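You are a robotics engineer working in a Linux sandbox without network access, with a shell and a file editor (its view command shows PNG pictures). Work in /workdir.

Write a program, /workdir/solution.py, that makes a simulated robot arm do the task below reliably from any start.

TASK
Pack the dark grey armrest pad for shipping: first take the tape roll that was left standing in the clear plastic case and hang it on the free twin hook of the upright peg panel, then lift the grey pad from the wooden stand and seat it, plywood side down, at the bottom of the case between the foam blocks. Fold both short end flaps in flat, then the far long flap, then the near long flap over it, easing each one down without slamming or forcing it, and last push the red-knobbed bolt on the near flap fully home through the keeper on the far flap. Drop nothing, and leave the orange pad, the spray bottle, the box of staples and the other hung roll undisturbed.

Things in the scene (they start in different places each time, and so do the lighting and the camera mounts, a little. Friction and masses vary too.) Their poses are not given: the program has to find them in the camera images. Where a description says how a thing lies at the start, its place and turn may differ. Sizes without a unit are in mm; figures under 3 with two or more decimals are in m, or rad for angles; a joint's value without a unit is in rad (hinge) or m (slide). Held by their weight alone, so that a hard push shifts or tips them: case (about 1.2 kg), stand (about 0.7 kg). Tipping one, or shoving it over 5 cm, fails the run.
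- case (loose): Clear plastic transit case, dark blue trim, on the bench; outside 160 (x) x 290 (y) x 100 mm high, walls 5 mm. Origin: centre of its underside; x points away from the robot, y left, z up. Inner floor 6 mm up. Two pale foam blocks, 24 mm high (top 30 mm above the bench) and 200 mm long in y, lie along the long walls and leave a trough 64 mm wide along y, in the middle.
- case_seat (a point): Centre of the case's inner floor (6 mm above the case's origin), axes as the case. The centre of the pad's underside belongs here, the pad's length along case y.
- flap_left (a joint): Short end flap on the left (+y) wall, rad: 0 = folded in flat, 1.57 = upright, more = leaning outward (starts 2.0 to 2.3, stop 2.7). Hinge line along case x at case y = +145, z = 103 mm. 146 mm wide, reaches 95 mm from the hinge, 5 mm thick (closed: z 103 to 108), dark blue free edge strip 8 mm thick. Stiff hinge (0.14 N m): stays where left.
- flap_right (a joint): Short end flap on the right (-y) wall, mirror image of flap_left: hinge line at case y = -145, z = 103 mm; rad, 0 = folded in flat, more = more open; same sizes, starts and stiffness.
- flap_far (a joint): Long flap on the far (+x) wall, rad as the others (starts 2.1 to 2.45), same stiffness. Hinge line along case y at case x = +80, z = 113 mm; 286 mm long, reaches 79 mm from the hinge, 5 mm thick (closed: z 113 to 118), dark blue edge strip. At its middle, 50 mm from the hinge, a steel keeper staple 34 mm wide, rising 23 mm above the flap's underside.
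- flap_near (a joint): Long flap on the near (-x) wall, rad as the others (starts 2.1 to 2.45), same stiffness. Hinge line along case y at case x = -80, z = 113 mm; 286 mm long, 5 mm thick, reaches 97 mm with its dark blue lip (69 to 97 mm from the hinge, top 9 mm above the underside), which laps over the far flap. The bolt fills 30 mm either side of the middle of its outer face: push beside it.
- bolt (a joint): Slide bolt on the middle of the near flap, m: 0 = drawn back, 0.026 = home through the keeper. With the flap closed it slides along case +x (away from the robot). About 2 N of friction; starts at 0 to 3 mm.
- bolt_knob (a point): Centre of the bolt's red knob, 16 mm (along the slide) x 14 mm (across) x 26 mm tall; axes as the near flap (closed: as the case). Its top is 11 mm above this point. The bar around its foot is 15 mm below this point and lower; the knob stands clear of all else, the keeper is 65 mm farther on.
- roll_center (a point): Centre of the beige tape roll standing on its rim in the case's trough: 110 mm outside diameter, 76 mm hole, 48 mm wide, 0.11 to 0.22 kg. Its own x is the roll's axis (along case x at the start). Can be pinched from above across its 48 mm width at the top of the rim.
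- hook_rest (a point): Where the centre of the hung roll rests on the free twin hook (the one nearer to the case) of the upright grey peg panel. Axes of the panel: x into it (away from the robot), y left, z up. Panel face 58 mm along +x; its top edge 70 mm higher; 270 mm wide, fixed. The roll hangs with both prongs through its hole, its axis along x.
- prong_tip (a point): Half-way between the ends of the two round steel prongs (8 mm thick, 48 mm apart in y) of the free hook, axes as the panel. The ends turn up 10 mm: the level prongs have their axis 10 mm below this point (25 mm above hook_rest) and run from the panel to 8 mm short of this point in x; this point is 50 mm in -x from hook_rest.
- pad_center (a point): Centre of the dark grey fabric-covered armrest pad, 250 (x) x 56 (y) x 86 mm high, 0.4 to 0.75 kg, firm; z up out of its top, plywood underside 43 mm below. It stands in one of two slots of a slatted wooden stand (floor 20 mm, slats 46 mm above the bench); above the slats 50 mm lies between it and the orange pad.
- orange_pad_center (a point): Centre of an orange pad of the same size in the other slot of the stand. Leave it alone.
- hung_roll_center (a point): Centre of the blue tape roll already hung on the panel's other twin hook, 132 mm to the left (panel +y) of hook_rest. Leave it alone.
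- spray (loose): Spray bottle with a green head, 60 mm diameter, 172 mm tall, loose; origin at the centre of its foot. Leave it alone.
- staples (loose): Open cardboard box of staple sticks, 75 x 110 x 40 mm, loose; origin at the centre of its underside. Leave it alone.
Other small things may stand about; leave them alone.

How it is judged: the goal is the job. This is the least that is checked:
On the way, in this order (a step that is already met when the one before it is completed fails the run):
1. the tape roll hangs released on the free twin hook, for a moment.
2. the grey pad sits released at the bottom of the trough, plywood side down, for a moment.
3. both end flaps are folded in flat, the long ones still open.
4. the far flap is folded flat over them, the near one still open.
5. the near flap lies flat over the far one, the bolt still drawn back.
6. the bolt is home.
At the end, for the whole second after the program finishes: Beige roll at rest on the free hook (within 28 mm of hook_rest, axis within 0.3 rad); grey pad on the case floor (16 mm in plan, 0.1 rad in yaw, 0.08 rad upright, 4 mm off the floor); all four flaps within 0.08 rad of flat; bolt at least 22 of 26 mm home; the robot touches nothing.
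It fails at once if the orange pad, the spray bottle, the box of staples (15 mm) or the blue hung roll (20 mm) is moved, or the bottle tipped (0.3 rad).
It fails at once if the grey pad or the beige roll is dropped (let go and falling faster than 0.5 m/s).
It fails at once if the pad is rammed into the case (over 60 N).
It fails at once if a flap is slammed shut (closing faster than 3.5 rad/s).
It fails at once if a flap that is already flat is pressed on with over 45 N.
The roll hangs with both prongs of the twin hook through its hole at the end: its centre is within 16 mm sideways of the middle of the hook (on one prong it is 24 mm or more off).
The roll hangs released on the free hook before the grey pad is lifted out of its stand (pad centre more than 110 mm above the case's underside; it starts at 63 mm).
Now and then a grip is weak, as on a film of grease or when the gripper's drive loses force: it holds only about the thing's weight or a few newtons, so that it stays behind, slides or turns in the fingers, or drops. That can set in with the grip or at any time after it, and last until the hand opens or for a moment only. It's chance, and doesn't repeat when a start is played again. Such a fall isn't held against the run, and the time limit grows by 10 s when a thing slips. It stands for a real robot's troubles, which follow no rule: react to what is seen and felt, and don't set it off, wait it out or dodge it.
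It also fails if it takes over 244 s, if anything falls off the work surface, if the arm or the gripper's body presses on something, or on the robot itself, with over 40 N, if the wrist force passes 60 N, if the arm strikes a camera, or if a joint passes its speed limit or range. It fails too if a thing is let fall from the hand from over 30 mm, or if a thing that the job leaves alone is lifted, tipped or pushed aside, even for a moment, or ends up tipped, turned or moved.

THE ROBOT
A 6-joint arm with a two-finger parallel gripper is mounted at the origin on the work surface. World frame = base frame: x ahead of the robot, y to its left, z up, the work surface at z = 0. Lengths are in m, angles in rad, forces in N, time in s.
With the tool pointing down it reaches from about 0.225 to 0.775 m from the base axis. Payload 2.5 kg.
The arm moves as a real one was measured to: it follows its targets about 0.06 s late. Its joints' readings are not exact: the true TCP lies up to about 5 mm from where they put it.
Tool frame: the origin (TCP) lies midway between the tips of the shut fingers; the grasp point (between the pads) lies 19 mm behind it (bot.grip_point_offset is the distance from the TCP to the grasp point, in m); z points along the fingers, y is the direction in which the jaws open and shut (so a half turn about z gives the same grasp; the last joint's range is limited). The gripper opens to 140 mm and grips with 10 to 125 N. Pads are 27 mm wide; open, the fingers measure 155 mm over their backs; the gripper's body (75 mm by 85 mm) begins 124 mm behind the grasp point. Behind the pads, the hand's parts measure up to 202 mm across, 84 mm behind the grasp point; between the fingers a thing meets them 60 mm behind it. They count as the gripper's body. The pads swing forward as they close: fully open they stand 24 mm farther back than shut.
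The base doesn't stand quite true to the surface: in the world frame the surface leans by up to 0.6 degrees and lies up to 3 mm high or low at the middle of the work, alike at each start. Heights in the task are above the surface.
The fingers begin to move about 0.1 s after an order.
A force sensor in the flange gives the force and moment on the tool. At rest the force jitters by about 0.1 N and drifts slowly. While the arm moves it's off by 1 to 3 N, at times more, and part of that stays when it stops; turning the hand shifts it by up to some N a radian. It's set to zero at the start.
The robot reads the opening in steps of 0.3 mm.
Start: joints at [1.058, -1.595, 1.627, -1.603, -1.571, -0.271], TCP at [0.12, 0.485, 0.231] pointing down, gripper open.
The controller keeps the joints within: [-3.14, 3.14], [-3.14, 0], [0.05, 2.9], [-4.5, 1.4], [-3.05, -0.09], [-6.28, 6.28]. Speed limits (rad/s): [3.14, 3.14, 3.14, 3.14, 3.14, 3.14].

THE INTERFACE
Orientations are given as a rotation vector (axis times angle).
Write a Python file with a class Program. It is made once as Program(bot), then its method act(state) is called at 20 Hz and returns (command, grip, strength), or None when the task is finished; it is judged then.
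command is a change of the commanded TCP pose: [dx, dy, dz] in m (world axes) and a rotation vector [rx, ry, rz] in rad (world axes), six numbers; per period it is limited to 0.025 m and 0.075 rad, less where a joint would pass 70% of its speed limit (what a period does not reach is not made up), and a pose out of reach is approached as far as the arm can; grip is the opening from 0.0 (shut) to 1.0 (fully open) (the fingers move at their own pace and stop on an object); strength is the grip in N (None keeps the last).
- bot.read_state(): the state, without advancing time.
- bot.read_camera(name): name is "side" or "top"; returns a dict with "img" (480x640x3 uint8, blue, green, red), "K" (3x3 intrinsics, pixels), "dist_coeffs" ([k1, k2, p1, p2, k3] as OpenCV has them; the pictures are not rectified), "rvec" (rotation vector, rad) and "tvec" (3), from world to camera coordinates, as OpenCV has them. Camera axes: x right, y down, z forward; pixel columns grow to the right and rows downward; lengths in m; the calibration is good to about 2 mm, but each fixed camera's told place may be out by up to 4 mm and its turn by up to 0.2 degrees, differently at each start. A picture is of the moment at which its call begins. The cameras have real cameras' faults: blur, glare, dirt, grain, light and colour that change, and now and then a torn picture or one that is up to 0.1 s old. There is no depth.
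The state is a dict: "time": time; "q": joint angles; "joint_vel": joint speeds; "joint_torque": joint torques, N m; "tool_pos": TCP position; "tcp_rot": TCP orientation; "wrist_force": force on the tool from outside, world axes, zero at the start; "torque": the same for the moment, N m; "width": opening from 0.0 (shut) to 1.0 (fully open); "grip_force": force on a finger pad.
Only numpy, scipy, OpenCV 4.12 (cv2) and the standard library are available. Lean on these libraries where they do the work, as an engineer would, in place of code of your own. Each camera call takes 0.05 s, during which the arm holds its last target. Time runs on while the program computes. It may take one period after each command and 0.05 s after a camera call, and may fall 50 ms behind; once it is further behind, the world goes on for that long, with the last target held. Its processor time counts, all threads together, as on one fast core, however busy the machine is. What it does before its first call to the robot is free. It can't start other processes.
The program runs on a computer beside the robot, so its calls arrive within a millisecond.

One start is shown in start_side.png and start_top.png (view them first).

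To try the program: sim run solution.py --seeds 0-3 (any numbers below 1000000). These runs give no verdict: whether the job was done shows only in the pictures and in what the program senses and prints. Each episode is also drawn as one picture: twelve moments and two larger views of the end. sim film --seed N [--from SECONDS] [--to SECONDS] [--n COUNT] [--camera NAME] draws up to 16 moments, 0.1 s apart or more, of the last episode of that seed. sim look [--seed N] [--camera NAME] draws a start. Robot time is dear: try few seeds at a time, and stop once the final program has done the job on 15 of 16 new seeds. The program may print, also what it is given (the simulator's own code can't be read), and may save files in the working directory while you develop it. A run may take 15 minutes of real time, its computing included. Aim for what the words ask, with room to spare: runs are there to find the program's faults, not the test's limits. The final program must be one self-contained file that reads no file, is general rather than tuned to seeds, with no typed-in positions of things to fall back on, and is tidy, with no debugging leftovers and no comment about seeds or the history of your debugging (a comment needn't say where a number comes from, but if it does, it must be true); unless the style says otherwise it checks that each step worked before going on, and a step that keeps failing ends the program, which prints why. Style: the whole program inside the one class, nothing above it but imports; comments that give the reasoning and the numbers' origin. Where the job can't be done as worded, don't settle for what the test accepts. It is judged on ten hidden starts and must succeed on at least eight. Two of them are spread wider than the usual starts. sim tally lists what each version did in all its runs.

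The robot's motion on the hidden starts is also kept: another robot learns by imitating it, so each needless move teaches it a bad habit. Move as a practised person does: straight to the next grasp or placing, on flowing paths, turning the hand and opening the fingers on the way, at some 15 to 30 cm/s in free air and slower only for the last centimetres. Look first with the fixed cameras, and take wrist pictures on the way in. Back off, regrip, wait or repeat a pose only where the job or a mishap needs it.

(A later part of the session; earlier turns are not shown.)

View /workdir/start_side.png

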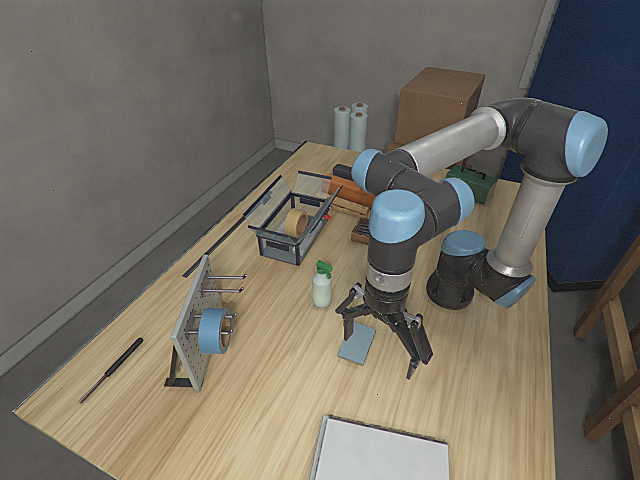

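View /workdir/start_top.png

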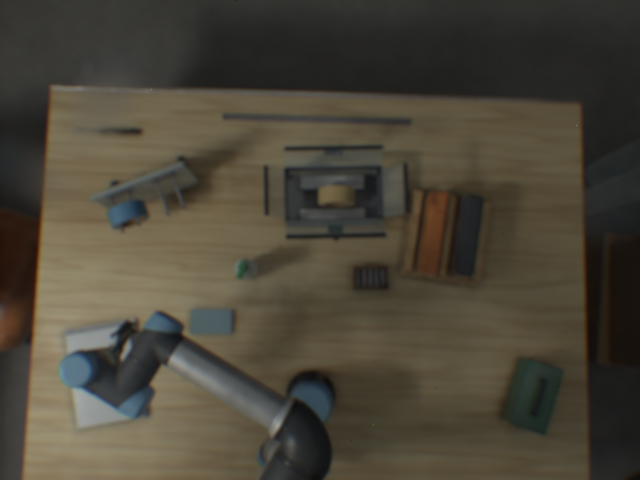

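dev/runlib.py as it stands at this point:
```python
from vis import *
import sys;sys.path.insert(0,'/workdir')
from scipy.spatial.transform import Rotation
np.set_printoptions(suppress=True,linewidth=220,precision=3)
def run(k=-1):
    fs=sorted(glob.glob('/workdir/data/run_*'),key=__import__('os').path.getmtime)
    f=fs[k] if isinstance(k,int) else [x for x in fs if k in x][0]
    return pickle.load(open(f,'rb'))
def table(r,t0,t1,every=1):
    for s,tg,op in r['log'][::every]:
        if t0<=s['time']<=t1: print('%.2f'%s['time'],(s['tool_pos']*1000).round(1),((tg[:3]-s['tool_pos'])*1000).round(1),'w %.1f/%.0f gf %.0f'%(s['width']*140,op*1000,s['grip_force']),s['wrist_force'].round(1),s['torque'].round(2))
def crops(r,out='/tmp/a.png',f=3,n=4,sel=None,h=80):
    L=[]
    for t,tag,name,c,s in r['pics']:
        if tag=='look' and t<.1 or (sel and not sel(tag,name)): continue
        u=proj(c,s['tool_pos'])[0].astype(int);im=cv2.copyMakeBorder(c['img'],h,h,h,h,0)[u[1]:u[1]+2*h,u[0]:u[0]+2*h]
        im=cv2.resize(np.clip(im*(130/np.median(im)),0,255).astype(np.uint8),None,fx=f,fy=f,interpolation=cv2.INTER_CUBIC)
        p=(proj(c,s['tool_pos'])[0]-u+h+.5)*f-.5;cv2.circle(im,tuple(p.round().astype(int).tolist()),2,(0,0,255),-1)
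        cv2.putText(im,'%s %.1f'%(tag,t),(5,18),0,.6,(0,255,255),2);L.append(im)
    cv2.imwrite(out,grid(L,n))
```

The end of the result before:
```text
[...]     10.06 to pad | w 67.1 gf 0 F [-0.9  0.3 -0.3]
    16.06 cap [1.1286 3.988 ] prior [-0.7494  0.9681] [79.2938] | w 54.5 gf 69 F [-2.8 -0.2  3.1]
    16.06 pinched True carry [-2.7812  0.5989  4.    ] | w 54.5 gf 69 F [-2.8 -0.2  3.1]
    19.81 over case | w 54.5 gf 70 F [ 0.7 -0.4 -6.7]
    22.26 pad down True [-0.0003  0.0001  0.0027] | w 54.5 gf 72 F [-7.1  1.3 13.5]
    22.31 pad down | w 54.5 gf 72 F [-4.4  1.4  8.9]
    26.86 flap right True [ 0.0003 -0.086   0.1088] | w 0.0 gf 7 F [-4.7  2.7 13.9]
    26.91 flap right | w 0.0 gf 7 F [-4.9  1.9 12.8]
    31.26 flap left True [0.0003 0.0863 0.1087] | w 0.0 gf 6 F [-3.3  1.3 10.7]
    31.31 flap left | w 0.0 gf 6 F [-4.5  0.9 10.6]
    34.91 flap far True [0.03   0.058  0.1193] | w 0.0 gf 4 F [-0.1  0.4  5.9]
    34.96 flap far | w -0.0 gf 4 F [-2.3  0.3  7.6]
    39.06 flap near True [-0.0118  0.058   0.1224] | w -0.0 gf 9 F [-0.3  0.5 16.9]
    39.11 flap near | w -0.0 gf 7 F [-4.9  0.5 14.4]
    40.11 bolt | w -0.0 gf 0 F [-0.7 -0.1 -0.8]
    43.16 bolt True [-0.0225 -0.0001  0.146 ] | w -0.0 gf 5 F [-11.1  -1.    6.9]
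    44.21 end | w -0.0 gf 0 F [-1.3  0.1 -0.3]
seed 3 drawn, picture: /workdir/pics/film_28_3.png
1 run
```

View /workdir/pics/film_28_3.png

```bash
cd /workdir/dev; python3 -c "
from runlib import *
r=run();crops(r,sel=lambda tag,n: tag!='look' and tag not in('before hook','released'),f=3,n=5,h=65);table(r,9.3,10.1);table(r,15.2,16.5);table(r,21.5,22.6);table(r,24.2,27.1,2);table(r,32.6,35.1,2);table(r,36.4,39.2,2);table(r,41,43.4)"
```

View /tmp/a.png

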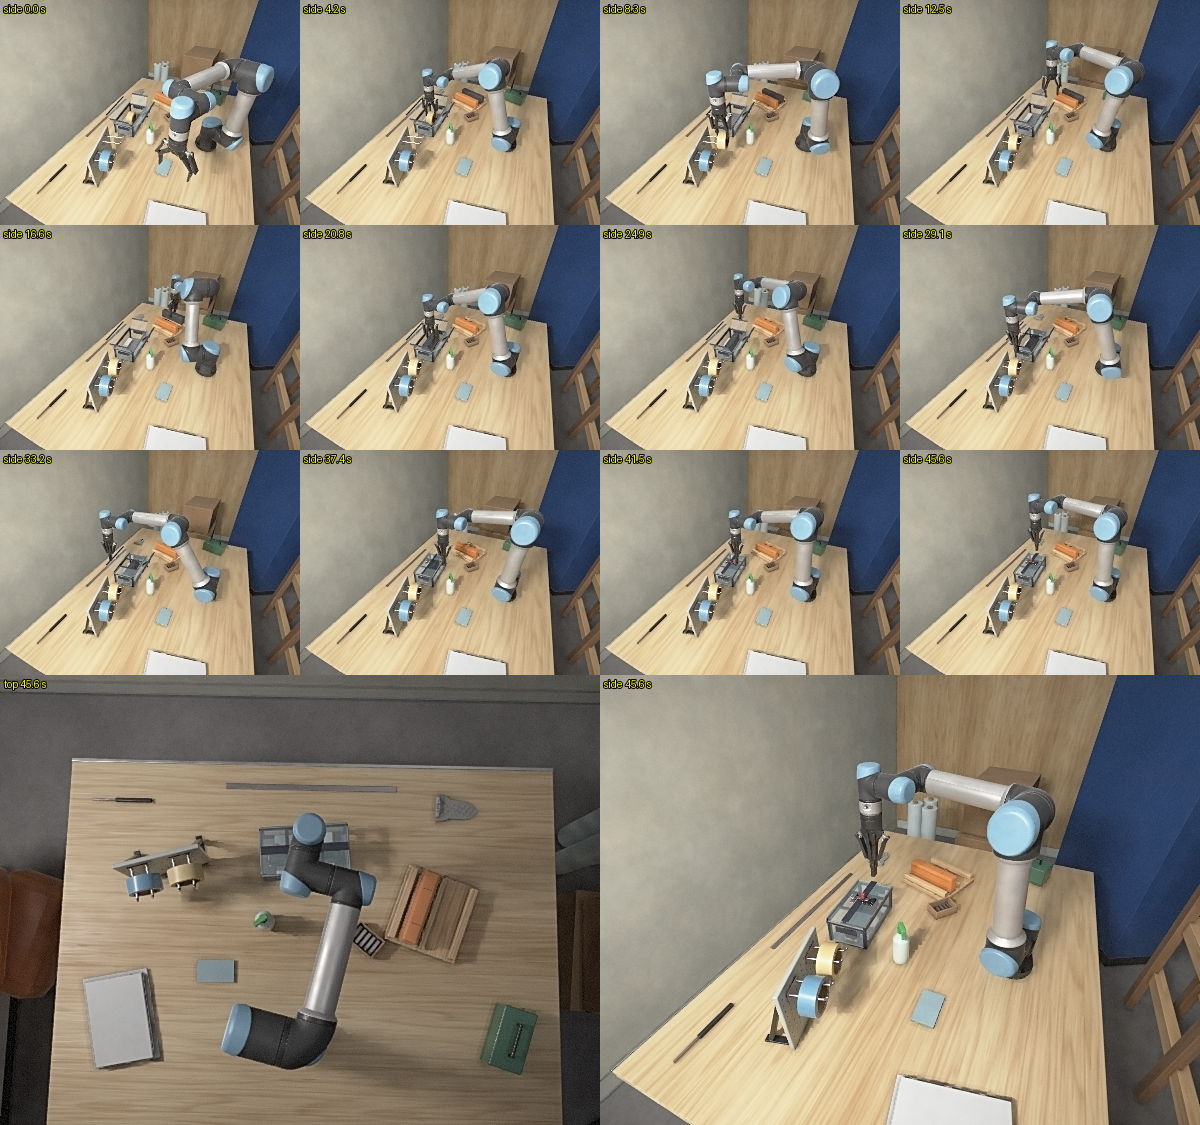

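```text
9.31 [512.6 385.9 204.5] [ 0.1  0.  -1.4] w 46.6/0 gf 40 [-1.5 -0.2 -2. ] [-0.01  0.    0.01]
9.36 [512.6 385.9 203.8] [ 0.1  0.  -1.4] w 46.6/0 gf 40 [-1.6  0.  -2.3] [-0.01  0.01  0.01]
9.41 [512.6 385.9 203. ] [ 0.1  0.  -1.4] w 46.6/0 gf 40 [-1.1 -0.1 -2.8] [-0.02  0.01  0.01]
9.46 [512.6 385.9 202.3] [ 0.1  0.  -1.4] w 46.6/0 gf 40 [-1.4 -0.2 -2.4] [-0.01  0.    0.  ]
9.51 [512.6 385.9 201.5] [ 0.1  0.  -1.4] w 46.6/0 gf 40 [-0.2 -0.3 -2. ] [0.   0.   0.01]
9.56 [512.6 385.9 200.8] [ 0.1  0.  -1.4] w 46.6/0 gf 40 [-0.4 -0.8 -1.4] [-0.01 -0.01 -0.01]
9.61 [512.6 385.9 200. ] [ 0.1  0.  -1.4] w 46.6/0 gf 40 [-1.  -0.3 -2.1] [-0.03  0.    0.01]
9.66 [512.6 385.9 199.3] [ 0.1  0.  -1.4] w 46.6/0 gf 40 [-0.6  0.1 -2.1] [-0.    0.01  0.01]
9.71 [512.6 385.9 198.5] [ 0.1  0.  -1.4] w 46.6/0 gf 40 [-1.  -0.4 -1.8] [-0.01 -0.    0.01]
9.76 [512.6 386.1 197.9] [ 0.1 -0.1 -1.5] w 46.6/0 gf 40 [-1.   1.3  0.2] [ 0.56  0.2  -0.01]
9.81 [512.6 386.3 197.3] [0. 0. 0.] w 46.6/0 gf 40 [-1.5  2.5  0.6] [ 0.94  0.33 -0.03]
9.86 [512.5 386.5 196.9] [ 0.1 -0.2  0.4] w 46.6/68 gf 40 [-1.7  3.   0.2] [ 1.12  0.25 -0.04]
9.91 [512.4 386.6 197. ] [ 0.2 -0.3  0.2] w 46.6/68 gf 40 [-1.3  1.8 -1.4] [ 0.66  0.2  -0.02]
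9.96 [512.5 386.6 197.2] [ 0.1 -0.3  0.1] w 46.6/68 gf 40 [-1.4  1.7 -1.6] [ 0.62  0.17 -0.01]
10.01 [512.5 386.4 197.2] [ 0.1 -0.1  0.1] w 56.7/68 gf 0 [-0.6 -0.2 -0.3] [-0.02  0.    0.  ]
10.06 [512.6 386.3 197.2] [ 0.  -0.   1.1] w 67.1/68 gf 0 [-0.9  0.3 -0.3] [-0.01  0.01  0.  ]
15.21 [ 411.  -472.9   63.9] [ 0.  -0.  -4.9] w 88.0/88 gf 0 [-3.3 -0.2 -0.3] [-0.02  0.06  0.01]
15.26 [ 411.  -472.8   60.7] [ 0.1 -0.1 -1.7] w 88.0/77 gf 0 [-2.5  0.3 -1.9] [-0.01  0.05  0.  ]
15.31 [ 410.9 -472.7   59.1] [ 0.1 -0.2 -0.1] w 88.0/77 gf 0 [-2.6 -0.  -1.9] [-0.    0.05  0.  ]
15.36 [ 410.9 -472.8   58.8] [ 0.1 -0.2  0.2] w 88.0/77 gf 0 [-2.  -0.3 -0.8] [-0.02  0.05  0.02]
15.41 [ 411.  -472.9   58.8] [ 0.  -0.1  0.2] w 78.6/77 gf 0 [-1.9 -0.5 -0.8] [-0.03  0.04  0.01]
15.46 [ 411.  -472.9   58.9] [ 0.  -0.   0.1] w 77.0/74 gf 0 [-1.8 -0.5 -1. ] [-0.02  0.05  0.01]
15.51 [ 411.  -472.9   59. ] [ 0. -0.  0.] w 77.0/72 gf 0 [-1.6 -0.6 -1.1] [-0.03  0.05  0.01]
15.56 [ 411.  -472.9   59. ] [-0. -0.  0.] w 77.0/69 gf 0 [-1.5 -0.6 -0.9] [-0.03  0.04  0.01]
15.61 [ 411.  -472.9   59. ] [-0.  0.  0.] w 74.5/67 gf 0 [-1.9 -0.4 -1.1] [-0.04  0.04  0.02]
15.66 [ 411.  -472.9   59. ] [-0. -0.  0.] w 72.1/64 gf 0 [-1.6 -0.9 -0.8] [-0.03  0.04  0.01]
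15.71 [ 411.  -472.9   59. ] [-0. -0.  0.] w 69.6/62 gf 0 [-1.5 -0.8 -1.1] [-0.03  0.05  0.  ]
15.76 [ 411.  -472.9   59. ] [ 0. -0.  0.] w 67.1/59 gf 0 [-1.4 -0.8 -1. ] [-0.03  0.04  0.01]
15.81 [ 411.  -472.9   59. ] [ 0. -0.  0.] w 64.7/57 gf 0 [-1.6 -0.7 -0.9] [-0.02  0.03  0.02]
15.86 [ 411.  -472.9   59. ] [-0. -0.  0.] w 62.2/54 gf 0 [-1.7 -0.5 -1.2] [-0.03  0.05  0.01]
15.91 [ 411.  -472.9   59. ] [-0. -0.  0.] w 59.5/52 gf 0 [-1.2 -0.6 -1.1] [-0.02  0.04  0.  ]
15.96 [ 411.  -472.9   59. ] [-0.  0.  0.] w 57.0/0 gf 0 [-1.7 -0.7 -1.1] [-0.02  0.04  0.01]
16.01 [ 411.  -473.1   59.2] [-0.   0.2 -0.2] w 55.3/0 gf 26 [-1.7 -1.4 -0.9] [-0.3   0.27 -0.03]
16.06 [ 411.  -473.1   59.4] [-0.   0.2  0.7] w 54.5/0 gf 69 [-2.8 -0.2  3.1] [0.1  0.44 0.01]
16.26 [ 411.  -473.1   59.5] [0.  0.2 3.9] w 54.5/0 gf 70 [-1.4 -2.2 -2.9] [-0.52  0.02  0.04]
16.31 [ 410.8 -472.6   60. ] [ 0.2 -0.3  8.9] w 54.5/0 gf 70 [-1.4 -0.8 -7.5] [-0.    0.02  0.  ]
16.36 [ 410.7 -472.3   62.6] [ 0.3 -0.6 14. ] w 54.5/0 gf 70 [-2.4 -1.4 -7.9] [-0.01  0.02  0.01]
16.41 [ 410.7 -472.3   67.6] [ 0.4 -0.6 18.9] w 54.5/0 gf 70 [-4.1 -1.2 -7.5] [-0.04  0.02  0.01]
16.46 [ 410.7 -472.3   75. ] [ 0.4 -0.6 23.6] w 54.5/0 gf 70 [-2.7 -1.1 -7.6] [-0.04  0.01  0.02]
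21.51 [612.2   9.2  62.6] [ 0.3 -0.1 -1.6] w 54.5/0 gf 70 [-0.   0.1 -5. ] [-0.08 -0.02 -0.01]
21.56 [612.2   9.2  61.6] [ 0.3 -0.1 -1.6] w 54.5/0 gf 70 [-0.8 -0.1 -5.1] [-0.08 -0.01 -0.01]
21.61 [612.2   9.2  60.6] [ 0.3 -0.1 -1.6] w 54.5/0 gf 70 [-1.1 -0.6 -5.4] [-0.07 -0.01  0.01]
21.66 [612.2   9.2  59.6] [ 0.3 -0.1 -1.6] w 54.5/0 gf 70 [-1.  -0.5 -5.2] [-0.09 -0.02  0.02]
21.71 [612.2   9.2  58.6] [ 0.4 -0.1 -1.6] w 54.5/0 gf 70 [ 0.2 -0.1 -4.8] [-0.05 -0.02 -0.  ]
21.76 [612.2   9.2  57.6] [ 0.3 -0.1 -1.6] w 54.5/0 gf 70 [-0.1  0.  -4.8] [-0.06 -0.02  0.02]
21.81 [612.2   9.2  56.6] [ 0.3 -0.1 -1.6] w 54.5/0 gf 70 [ 0.2 -0.  -4.4] [-0.07 -0.03 -0.  ]
21.86 [612.2   9.2  55.7] [ 0.3 -0.1 -1.6] w 54.5/0 gf 70 [ 0.5  0.5 -4.8] [-0.07 -0.02  0.  ]
21.91 [612.2   9.2  54.7] [ 0.3 -0.1 -1.6] w 54.5/0 gf 70 [-0.1  0.3 -5.4] [-0.07 -0.   -0.  ]
21.96 [612.2   9.2  53.6] [ 0.4 -0.1 -1.6] w 54.5/0 gf 70 [-1.  -0.1 -5.4] [-0.07 -0.01  0.01]
22.01 [612.2   9.2  52.7] [ 0.3 -0.1 -1.6] w 54.5/0 gf 70 [-0.2  0.1 -5.5] [-0.07 -0.01  0.  ]
22.06 [612.2   9.2  51.7] [ 0.3 -0.1 -1.6] w 54.5/0 gf 70 [-0.1  0.1 -6. ] [-0.06 -0.02 -0.  ]
22.11 [612.2   9.2  50.7] [ 0.3 -0.1 -1.6] w 54.5/0 gf 70 [-0.1 -0.8 -6. ] [-0.08 -0.01  0.  ]
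22.16 [612.2   9.2  49.7] [ 0.4 -0.1 -1.6] w 54.5/0 gf 70 [-0.3 -0.7 -6.4] [-0.1  -0.01  0.01]
22.21 [612.2   9.2  48.7] [ 0.3 -0.1 -1.6] w 54.5/0 gf 70 [-0.3 -0.4 -5.2] [-0.07 -0.02  0.03]
22.26 [612.2   9.2  47.7] [0. 0. 0.] w 54.5/0 gf 72 [-7.1  1.3 13.5] [0.19 1.99 0.04]
22.31 [612.5   9.1  47.6] [-0.2  0.1  0. ] w 54.5/76 gf 72 [-4.4  1.4  8.9] [0.08 1.32 0.01]
22.46 [612.4   9.2  47.7] [-0.1  0.  -0. ] w 54.5/76 gf 70 [ 0.4  0.7 -1. ] [-0.17 -0.43  0.04]
22.51 [612.4   9.1  47.7] [-0.1  0.  -0. ] w 54.5/76 gf 70 [ 0.4  0.5 -0.7] [-0.16 -0.42  0.03]
22.56 [612.2   9.2  47.6] [0.1 0.  0.1] w 64.4/76 gf 0 [-0.1  0.2  0.1] [-0.02  0.    0.  ]
24.26 [ 631.6 -215.5  207.1] [  0.4  -4.9 -13.4] w 0.0/0 gf 0 [-0.2 -0.1  0.2] [-0.16  0.02  0.  ]
24.36 [ 632.1 -220.3  194.8] [ -0.1  -0.1 -16.2] w 0.0/0 gf 0 [ 0.1 -1.7 -1. ] [-0.13 -0.   -0.01]
24.46 [ 632.  -220.6  179.5] [ -0.    0.2 -15.7] w 0.0/0 gf 0 [-1.  -0.6  0.1] [-0.03  0.01  0.01]
24.56 [ 631.9 -220.4  164.9] [ -0.1   1.2 -10.2] w 0.0/0 gf 0 [-0.9  0.7 -0.9] [-0.02  0.04 -0.  ]
24.66 [ 631.6 -219.1  155. ] [-0.3  6.3 -0.3] w 0.0/0 gf 0 [-0.7 -0.9 -1.7] [-0.12  0.03  0.01]
24.76 [ 631.1 -213.3  154.1] [-0.5  9.4  4.7] w 0.0/0 gf 0 [-0.4 -2.1 -1.2] [-0.1   0.02  0.  ]
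24.86 [ 630.6 -204.4  158.4] [-0.7  9.2  5.3] w 0.0/0 gf 0 [ 0.   0.8 -1.6] [-0.01  0.03  0.  ]
24.96 [ 629.9 -196.1  163.3] [-0.8  9.7  4.8] w 0.0/0 gf 2 [-0.9 -3.8  1.1] [-1.13 -0.02  0.  ]
25.06 [ 629.2 -187.6  168.1] [-0.9 10.5  3.5] w -0.0/0 gf 2 [-0.9 -3.1  3.2] [-1.4   0.16  0.01]
25.16 [ 628.5 -178.6  172. ] [-1.  11.   2.2] w -0.0/0 gf 2 [-0.8 -4.7  2.8] [-1.33  0.16  0.02]
25.26 [ 627.8 -168.9  174.5] [-1.1 11.   1.2] w -0.0/0 gf 2 [ 0.6 -4.7  1.9] [-1.04 -0.03  0.01]
25.36 [ 627. -159.  176.] [-1.1 11.   0.3] w -0.0/0 gf 1 [ 1.  -3.5  2.2] [-0.85 -0.07 -0.  ]
25.46 [ 626.1 -149.1  176.6] [-1.1 10.9 -1.1] w -0.0/0 gf 1 [ 0.2 -2.5  2.6] [-0.86 -0.11 -0.01]
25.56 [ 625.3 -139.2  176. ] [-1.1 10.7 -2.5] w -0.0/0 gf 1 [ 1.  -2.7  2.2] [-0.85 -0.14  0.  ]
25.66 [ 624.6 -129.5  174.2] [-1.1 10.4 -4. ] w -0.0/0 gf 2 [ 0.4 -2.4  4.2] [-0.7  -0.08  0.01]
25.76 [ 623.8 -120.1  170.9] [-1.1  9.7 -5.3] w -0.0/0 gf 2 [-0.5 -0.9  3.8] [-0.51 -0.12 -0.  ]
25.86 [ 623.1 -111.2  166.4] [-1.1  8.9 -6.6] w -0.0/0 gf 2 [ 1.  -2.3  4.5] [-0.23 -0.12 -0.02]
25.96 [ 622.4 -103.   160.8] [-1.   7.9 -7.7] w -0.0/0 gf 2 [ 0.5 -1.2  2. ] [-0.02 -0.17 -0.01]
26.06 [621.8 -95.6 154.1] [-1.   6.7 -8.7] w -0.0/0 gf 1 [0.8 0.6 2. ] [ 0.27 -0.21 -0.01]
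26.16 [621.3 -89.2 146.4] [-0.9  5.5 -9.5] w -0.0/0 gf 1 [1.3 0.9 4. ] [ 0.42 -0.26 -0.01]
26.26 [620.9 -83.9 138. ] [ -0.8   4.1 -10.1] w 0.0/0 gf 1 [1.4 1.7 4.3] [ 0.61 -0.32 -0.02]
26.36 [620.5 -79.8 128.9] [ -0.7   2.6 -10.6] w 0.0/0 gf 1 [2.1 1.7 2.9] [ 0.71 -0.41 -0.02]
26.46 [620.3 -77.1 119.5] [-0.5  0.5 -6.9] w 0.0/0 gf 1 [1.9 2.9 1.9] [ 0.78 -0.54 -0.03]
26.56 [620.  -76.2 113.1] [-0.2 -0.2 -2. ] w 0.0/0 gf 1 [0.4 0.9 0.7] [ 0.47 -0.42 -0.02]
26.66 [620.  -76.2 111.3] [-0.2 -0.2 -1.7] w 0.0/0 gf 1 [0.4 1.9 1.4] [ 0.6  -0.18  0.01]
26.76 [620.  -76.  109.9] [-0.2 -0.2 -1.7] w 0.0/0 gf 1 [0.4 1.5 0.7] [ 0.66 -0.17  0.01]
26.86 [620.1 -76.  108.8] [0. 0. 0.] w 0.0/0 gf 7 [-4.7  2.7 13.9] [ 1.06  1.4  -0.01]
27.06 [620.1 -75.9 109.2] [ 0.  -0.1  4.1] w -0.0/0 gf 0 [-0.7 -0.2 -0.2] [ 0.14  0.3  -0.01]
32.66 [775.2  81.6 175.1] [  0.3   0.1 -16.3] w 0.0/0 gf 0 [ 0.8 -0.3  0.3] [-0.02  0.09  0.01]
32.76 [775.5  81.7 159.6] [ -0.    0.  -15.5] w -0.0/0 gf 0 [-0.8  0.2 -0.6] [-0.03  0.18 -0.  ]
32.86 [775.3  81.7 145.2] [-1.6 -0.1 -8.7] w 0.0/0 gf 0 [-0.4  0.2 -1.7] [-0.04  0.18 -0.  ]
32.96 [773.3  81.5 136.4] [-6.4 -0.5  1. ] w 0.0/0 gf 0 [ 0.2 -0.6 -1.6] [-0.03  0.14 -0.  ]
33.06 [767.1  81.  136.7] [-8.4 -0.7  4.8] w 0.0/0 gf 0 [ 0.6 -0.4 -0.7] [-0.03  0.13 -0.02]
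33.16 [759.3  80.3 141.2] [-7.4 -0.6  6.7] w 0.0/0 gf 0 [-0.8 -1.2 -2.6] [-0.03  0.13  0.  ]
33.26 [752.5  79.8 147.4] [-7.6 -0.7  6.9] w -0.0/0 gf 1 [ 3.6 -0.1 -2.4] [ 0.07 -0.82 -0.02]
33.36 [745.5  79.2 153.7] [-8.3 -0.7  6.1] w -0.0/0 gf 1 [ 1.6 -1.9 -2.2] [ 0.06 -0.66 -0.  ]
33.46 [737.9  78.5 159.3] [-9.3 -0.8  5.3] w -0.0/0 gf 1 [ 2.5 -0.1 -3.5] [ 0.1  -0.74 -0.01]
33.56 [729.3  77.8 164. ] [-10.   -0.9   4.2] w -0.0/0 gf 1 [ 2.5 -0.9 -1.5] [ 0.12 -0.76 -0.01]
33.66 [720.1  77.  167.7] [-10.4  -0.9   2.9] w -0.0/0 gf 1 [ 3.1  1.8 -3.4] [ 0.13 -0.76 -0.01]
33.76 [710.4  76.2 170.3] [-10.7  -1.    1.6] w -0.0/0 gf 1 [ 3.7 -0.4 -3.3] [ 0.13 -0.79 -0.02]
33.86 [700.6  75.4 171.7] [-10.8  -1.    0.1] w -0.0/0 gf 1 [ 2.1  2.3 -3.8] [ 0.17 -0.9  -0.02]
33.96 [690.8  74.6 171.8] [-10.8  -1.   -1.8] w -0.0/0 gf 2 [ 4.2  0.5 -3.2] [ 0.27 -1.45 -0.02]
34.06 [681.1  73.8 170.2] [-10.4  -1.   -3.6] w -0.0/0 gf 2 [ 5.5  0.2 -2.7] [ 0.31 -1.54 -0.02]
34.16 [671.8  73.  166.9] [-9.8 -0.9 -5.3] w -0.0/0 gf 2 [ 4.4  0.4 -2.6] [ 0.38 -1.59 -0.01]
34.26 [663.1  72.3 162.2] [-8.8 -0.9 -6.9] w -0.0/0 gf 2 [ 4.5  1.  -2.2] [ 0.4  -1.64 -0.01]
34.36 [655.4  71.7 156.1] [-7.6 -0.8 -8.3] w -0.0/0 gf 2 [4.3 1.1 0.2] [ 0.42 -1.51 -0.01]
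34.46 [648.9  71.1 148.7] [-6.2 -0.6 -9.4] w -0.0/0 gf 2 [3.7 1.5 0. ] [ 0.4  -1.45  0.  ]
34.56 [643.6  70.7 140.3] [ -4.7  -0.5 -10.3] w -0.0/0 gf 2 [3.9 1.3 0.6] [ 0.41 -1.39  0.01]
34.66 [639.9  70.3 131.1] [-2.4 -0.3 -9.3] w -0.0/0 gf 2 [3.8 0.9 1.8] [ 0.37 -1.22  0.01]
34.76 [637.9  70.1 122.8] [-0.6 -0.1 -3.1] w -0.0/0 gf 1 [1.1 0.4 0.1] [ 0.13 -0.71  0.02]
34.86 [637.6  70.1 120. ] [-0.3 -0.1 -1.8] w -0.0/0 gf 1 [0.9 0.6 1. ] [ 0.11 -0.32  0.01]
34.96 [637.6  70.1 119.2] [-0.1 -0.   1.2] w -0.0/0 gf 4 [-2.3  0.3  7.6] [ 0.1   0.72 -0.01]
36.46 [422.7  51.8 180.1] [ -0.3   0.  -16.2] w -0.0/0 gf 0 [-2.1 -1.4 -0.6] [-0.03  0.06  0.01]
36.56 [422.5  51.8 164.8] [ -0.    0.  -15.1] w -0.0/0 gf 0 [-0.4  0.5 -1. ] [-0.02  0.02  0.  ]
36.66 [422.4  51.9 150.8] [ 2.4  0.1 -7.5] w -0.0/0 gf 0 [-1.6  1.  -1.3] [-0.02  0.06  0.02]
36.76 [424.5  52.1 143.7] [8.2 0.6 1.6] w -0.0/0 gf 0 [-1.8 -0.7 -1.8] [-0.03  0.14  0.  ]
36.86 [431.8  52.7 145. ] [9.3 0.7 5.5] w -0.0/0 gf 0 [-1.8 -0.1 -1.3] [-0.04  0.05  0.01]
36.96 [440.4  53.4 150.1] [7.4 0.6 7.6] w 0.0/0 gf 0 [ 0.5 -0.2 -1.1] [-0.03 -0.02 -0.01]
37.06 [446.8  54.  156.9] [8.  0.5 7.9] w -0.0/0 gf 3 [-5.2  0.1 -0.4] [0.14 1.88 0.01]
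37.16 [453.7  54.7 164.2] [8.7 0.6 7. ] w -0.0/0 gf 3 [-6.5  0.3  1.5] [0.19 2.23 0.02]
37.26 [461.4  55.3 170.6] [9.3 0.6 6. ] w -0.0/0 gf 4 [-7.9  1.1  3.8] [0.25 2.54 0.02]
37.36 [469.6  56.  176.4] [9.8 0.7 4.8] w -0.0/0 gf 5 [-8.5  0.2  9.2] [0.27 2.95 0.  ]
37.46 [478.6  56.7 181.3] [10.1  0.8  3.6] w -0.0/0 gf 3 [-5.5 -0.9  7. ] [0.06 2.14 0.  ]
37.56 [487.9  57.4 185. ] [10.3  0.9  2.7] w -0.0/0 gf 2 [-4.6  0.1  4.2] [-0.06  1.47 -0.01]
37.66 [497.4  58.2 187.7] [10.5  0.9  1.8] w -0.0/0 gf 2 [-3.3 -1.3  3.4] [-0.14  1.1   0.01]
37.76 [507.2  59.  189.5] [10.6  1.   0.8] w -0.0/0 gf 1 [-3.  -0.2  1.8] [-0.17  0.89 -0.01]
37.86 [517.   59.8 190.3] [10.6  1.  -0.5] w -0.0/0 gf 2 [-4.3 -0.9  2.2] [-0.21  1.04 -0.  ]
37.96 [527.   60.6 190.1] [10.5  1.  -1.8] w -0.0/0 gf 2 [-2.5 -0.7  2. ] [-0.19  0.87 -0.  ]
38.06 [536.8  61.4 188.6] [10.1  0.9 -3.2] w -0.0/0 gf 1 [-2.2 -0.6  3.6] [-0.18  0.68 -0.02]
38.16 [546.4  62.2 185.8] [ 9.6  0.9 -4.5] w -0.0/0 gf 1 [-2.8 -1.2  2.6] [-0.19  0.5   0.01]
38.26 [555.5  63.  181.8] [ 8.9  0.8 -5.8] w -0.0/0 gf 1 [-1.9 -1.   3.7] [-0.16  0.31 -0.01]
38.36 [564.   63.7 176.6] [ 8.   0.8 -6.9] w -0.0/0 gf 1 [-2.1  0.   2.5] [-0.13  0.19  0.  ]
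38.46 [571.7  64.4 170.4] [ 7.1  0.7 -7.9] w -0.0/0 gf 1 [-1.2 -0.4  2.9] [-0.13  0.04  0.  ]
38.56 [578.7  65.  163.3] [ 6.   0.6 -8.8] w 0.0/0 gf 1 [ 1.  -1.2  3.9] [-0.12 -0.21  0.  ]
38.66 [584.6  65.5 155.3] [ 4.8  0.5 -9.6] w 0.0/0 gf 1 [ 1.  -1.2  3.1] [-0.09 -0.34  0.  ]
38.76 [589.5  65.9 146.7] [  3.5   0.4 -10.2] w 0.0/0 gf 1 [ 0.5 -0.   2.7] [-0.07 -0.4   0.01]
38.86 [593.1  66.2 137.4] [  2.1   0.3 -10.5] w 0.0/0 gf 1 [ 0.9 -1.2  2.5] [-0.08 -0.62 -0.01]
38.96 [595.4  66.4 128. ] [ 0.3  0.1 -6.1] w 0.0/0 gf 1 [0.7 1.4 2.1] [-0.01 -0.63  0.  ]
39.06 [595.9  66.5 122.4] [0. 0. 0.] w -0.0/0 gf 9 [-0.3  0.5 16.9] [0.15 0.19 0.01]
41.01 [546.1   4.  146. ] [3.1 0.3 0. ] w -0.0/0 gf 0 [-0.7 -0.2 -0.7] [-0.01  0.02  0.01]
41.06 [547.5   4.2 146. ] [ 3.1  0.3 -0. ] w -0.0/0 gf 0 [-1.1 -0.1 -0.3] [-0.01  0.01 -0.  ]
41.11 [549.    4.3 146. ] [3.1 0.3 0. ] w -0.0/0 gf 0 [-1.1 -0.1 -0.2] [-0.02  0.02  0.02]
41.16 [550.5   4.5 146. ] [3.  0.3 0. ] w -0.0/0 gf 0 [-0.7 -1.  -0.9] [-0.03  0.02  0.02]
41.21 [552.    4.6 146. ] [2.5 0.2 0. ] w -0.0/0 gf 0 [-0.1 -0.1 -0.9] [-0.03  0.01  0.01]
41.26 [553.3   4.7 146. ] [2.2 0.2 0. ] w 0.0/0 gf 0 [-0.3 -0.5 -0.8] [-0.02  0.01  0.  ]
41.31 [554.4   4.8 146. ] [2.1 0.2 0. ] w -0.0/0 gf 0 [ 0.  -0.2 -1.1] [-0.04  0.02 -0.01]
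41.36 [555.4   4.9 146. ] [2.1 0.2 0. ] w -0.0/0 gf 0 [ 0.5 -0.6 -1.4] [-0.03  0.01 -0.02]
41.41 [556.4   5.  146. ] [2.1 0.2 0. ] w -0.0/0 gf 0 [-0.1 -0.6 -1.1] [-0.03  0.01 -0.01]
41.46 [557.3   5.  146. ] [2.1 0.2 0. ] w -0.0/0 gf 0 [-0.7 -0.7 -0.9] [-0.02  0.02  0.01]
41.51 [558.3   5.1 146. ] [2.1 0.2 0. ] w -0.0/0 gf 0 [-1.6 -0.3 -1. ] [-0.03  0.03  0.02]
41.56 [559.3   5.2 146. ] [2.1 0.2 0. ] w -0.0/0 gf 0 [-0.5  0.2 -0.8] [-0.03  0.02  0.01]
41.61 [560.3   5.3 146. ] [2.1 0.2 0. ] w -0.0/0 gf 0 [-0.   0.4 -0.5] [-0.02  0.02  0.01]
41.66 [561.3   5.4 146. ] [2.1 0.2 0. ] w -0.0/0 gf 0 [-1.1  0.1 -0.6] [-0.02  0.02  0.01]
41.71 [562.2   5.4 146. ] [2.1 0.2 0. ] w -0.0/0 gf 0 [-2.  -0.8 -1.3] [-0.03  0.04  0.02]
41.76 [563.2   5.5 146. ] [2.1 0.2 0. ] w -0.0/0 gf 0 [-1.1 -0.8 -0.8] [-0.04  0.02  0.01]
41.81 [564.2   5.6 146. ] [2.1 0.2 0. ] w -0.0/0 gf 0 [-0.6 -0.6 -0.8] [-0.03  0.01  0.01]
41.86 [565.2   5.7 146. ] [2.1 0.2 0. ] w -0.0/0 gf 0 [-0.9 -1.4 -0.3] [-0.03  0.02  0.01]
41.91 [566.    5.8 145.9] [2.2 0.2 0.1] w -0.0/0 gf 1 [-3.4 -1.   1.4] [-0.08  0.76  0.02]
41.96 [566.9   5.9 146. ] [2.3 0.2 0. ] w -0.0/0 gf 1 [-3.2 -0.5  1.1] [-0.07  0.74  0.02]
42.01 [567.9   5.9 146. ] [2.3 0.2 0. ] w -0.0/0 gf 1 [-3.2 -0.3  0.3] [-0.09  0.73  0.01]
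42.06 [568.9   6.  146. ] [2.3 0.2 0. ] w -0.0/0 gf 1 [-3.2 -1.2  0.5] [-0.09  0.73  0.01]
42.11 [569.9   6.1 146. ] [ 2.3  0.2 -0. ] w -0.0/0 gf 1 [-2.8 -0.8 -0.2] [-0.1   0.73  0.01]
42.16 [570.9   6.2 146. ] [ 2.2  0.2 -0. ] w -0.0/0 gf 1 [-2.7 -0.6  0.7] [-0.09  0.72  0.01]
42.21 [571.9   6.2 146. ] [ 2.2  0.2 -0. ] w -0.0/0 gf 1 [-3.6 -1.   0.2] [-0.1   0.72  0.01]
42.26 [572.9   6.3 146. ] [ 2.2  0.2 -0. ] w -0.0/0 gf 1 [-3.2 -1.1  0.1] [-0.11  0.73  0.01]
42.31 [573.8   6.4 146. ] [ 2.2  0.2 -0. ] w -0.0/0 gf 1 [-2.4  0.2  0.6] [-0.1   0.72  0.01]
42.36 [574.8   6.5 146. ] [ 2.2  0.2 -0. ] w -0.0/0 gf 1 [-2.9  0.   0.7] [-0.1   0.73  0.02]
42.41 [575.8   6.6 146. ] [ 2.2  0.2 -0. ] w -0.0/0 gf 1 [-2.   0.9  0.9] [-0.11  0.71  0.  ]
42.46 [576.8   6.6 146.1] [ 2.2  0.2 -0.1] w -0.0/0 gf 1 [-2.4 -0.3  0.3] [-0.13  0.72  0.01]
42.51 [577.8   6.7 146.1] [ 2.2  0.2 -0.1] w -0.0/0 gf 1 [-2.5 -1.1  0.8] [-0.13  0.72  0.01]
42.56 [578.8   6.8 146.1] [ 2.2  0.2 -0.1] w -0.0/0 gf 1 [-2.5 -0.2  1.5] [-0.14  0.71  0.01]
42.61 [579.8   6.9 146.1] [ 2.2  0.2 -0.1] w -0.0/0 gf 1 [-3.  -0.5  1.4] [-0.14  0.72  0.03]
42.66 [580.7   7.  146.1] [ 2.2  0.2 -0.1] w -0.0/0 gf 1 [-3.   0.   1.9] [-0.15  0.72  0.02]
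42.71 [581.7   7.  146.1] [ 2.2  0.3 -0.1] w -0.0/0 gf 1 [-3.3 -0.7  1.3] [-0.15  0.72  0.03]
42.76 [582.7   7.1 146.1] [ 2.2  0.3 -0.1] w -0.0/0 gf 1 [-2.2 -0.5  1.7] [-0.16  0.72  0.  ]
42.81 [583.7   7.2 146.1] [ 2.2  0.3 -0.1] w -0.0/0 gf 1 [-2.1 -1.   1.2] [-0.18  0.72  0.02]
42.86 [584.7   7.3 146.1] [ 2.2  0.3 -0.1] w -0.0/0 gf 1 [-2.9 -0.8  0.6] [-0.19  0.71  0.02]
42.91 [585.6   7.4 146.1] [ 2.2  0.3 -0.1] w -0.0/0 gf 1 [-3.1 -1.   0.7] [-0.19  0.71  0.01]
42.96 [586.6   7.4 146.1] [ 2.2  0.3 -0.1] w -0.0/0 gf 1 [-2.8 -0.2  0.8] [-0.19  0.72 -0.  ]
43.01 [587.6   7.5 146.1] [ 2.2  0.3 -0.1] w -0.0/0 gf 1 [-3.6 -0.7  0.3] [-0.21  0.72  0.02]
43.06 [588.6   7.6 146.1] [ 2.2  0.3 -0.1] w -0.0/0 gf 1 [-3.3 -0.7  0.7] [-0.2   0.73  0.02]
43.11 [589.5   7.7 146.1] [ 2.2  0.3 -0.1] w -0.0/0 gf 2 [-4.1 -1.1  2. ] [-0.25  1.38  0.01]
43.16 [590.1   7.7 146. ] [0. 0. 0.] w -0.0/0 gf 5 [-11.1  -1.    6.9] [-0.34  3.49  0.06]
43.21 [590.7   7.7 146.1] [-1.6 -0.1  0.1] w -0.0/0 gf 3 [-5.1 -0.4  5.3] [-0.13  1.8   0.04]
43.26 [590.1   7.6 146.1] [-4.2 -0.3  0.5] w -0.0/0 gf 0 [-0.2  0.2  0.2] [-0.03 -0.    0.  ]
43.31 [588.8   7.6 146.1] [-7.6 -0.6  1.2] w -0.0/0 gf 0 [-0.1  0.3 -0. ] [-0.   -0.12  0.01]
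43.36 [586.    7.3 146.5] [-9.6 -0.7  1.5] w -0.0/0 gf 0 [ 0.5 -1.3 -1.8] [-0.03 -0.12 -0.01]
```

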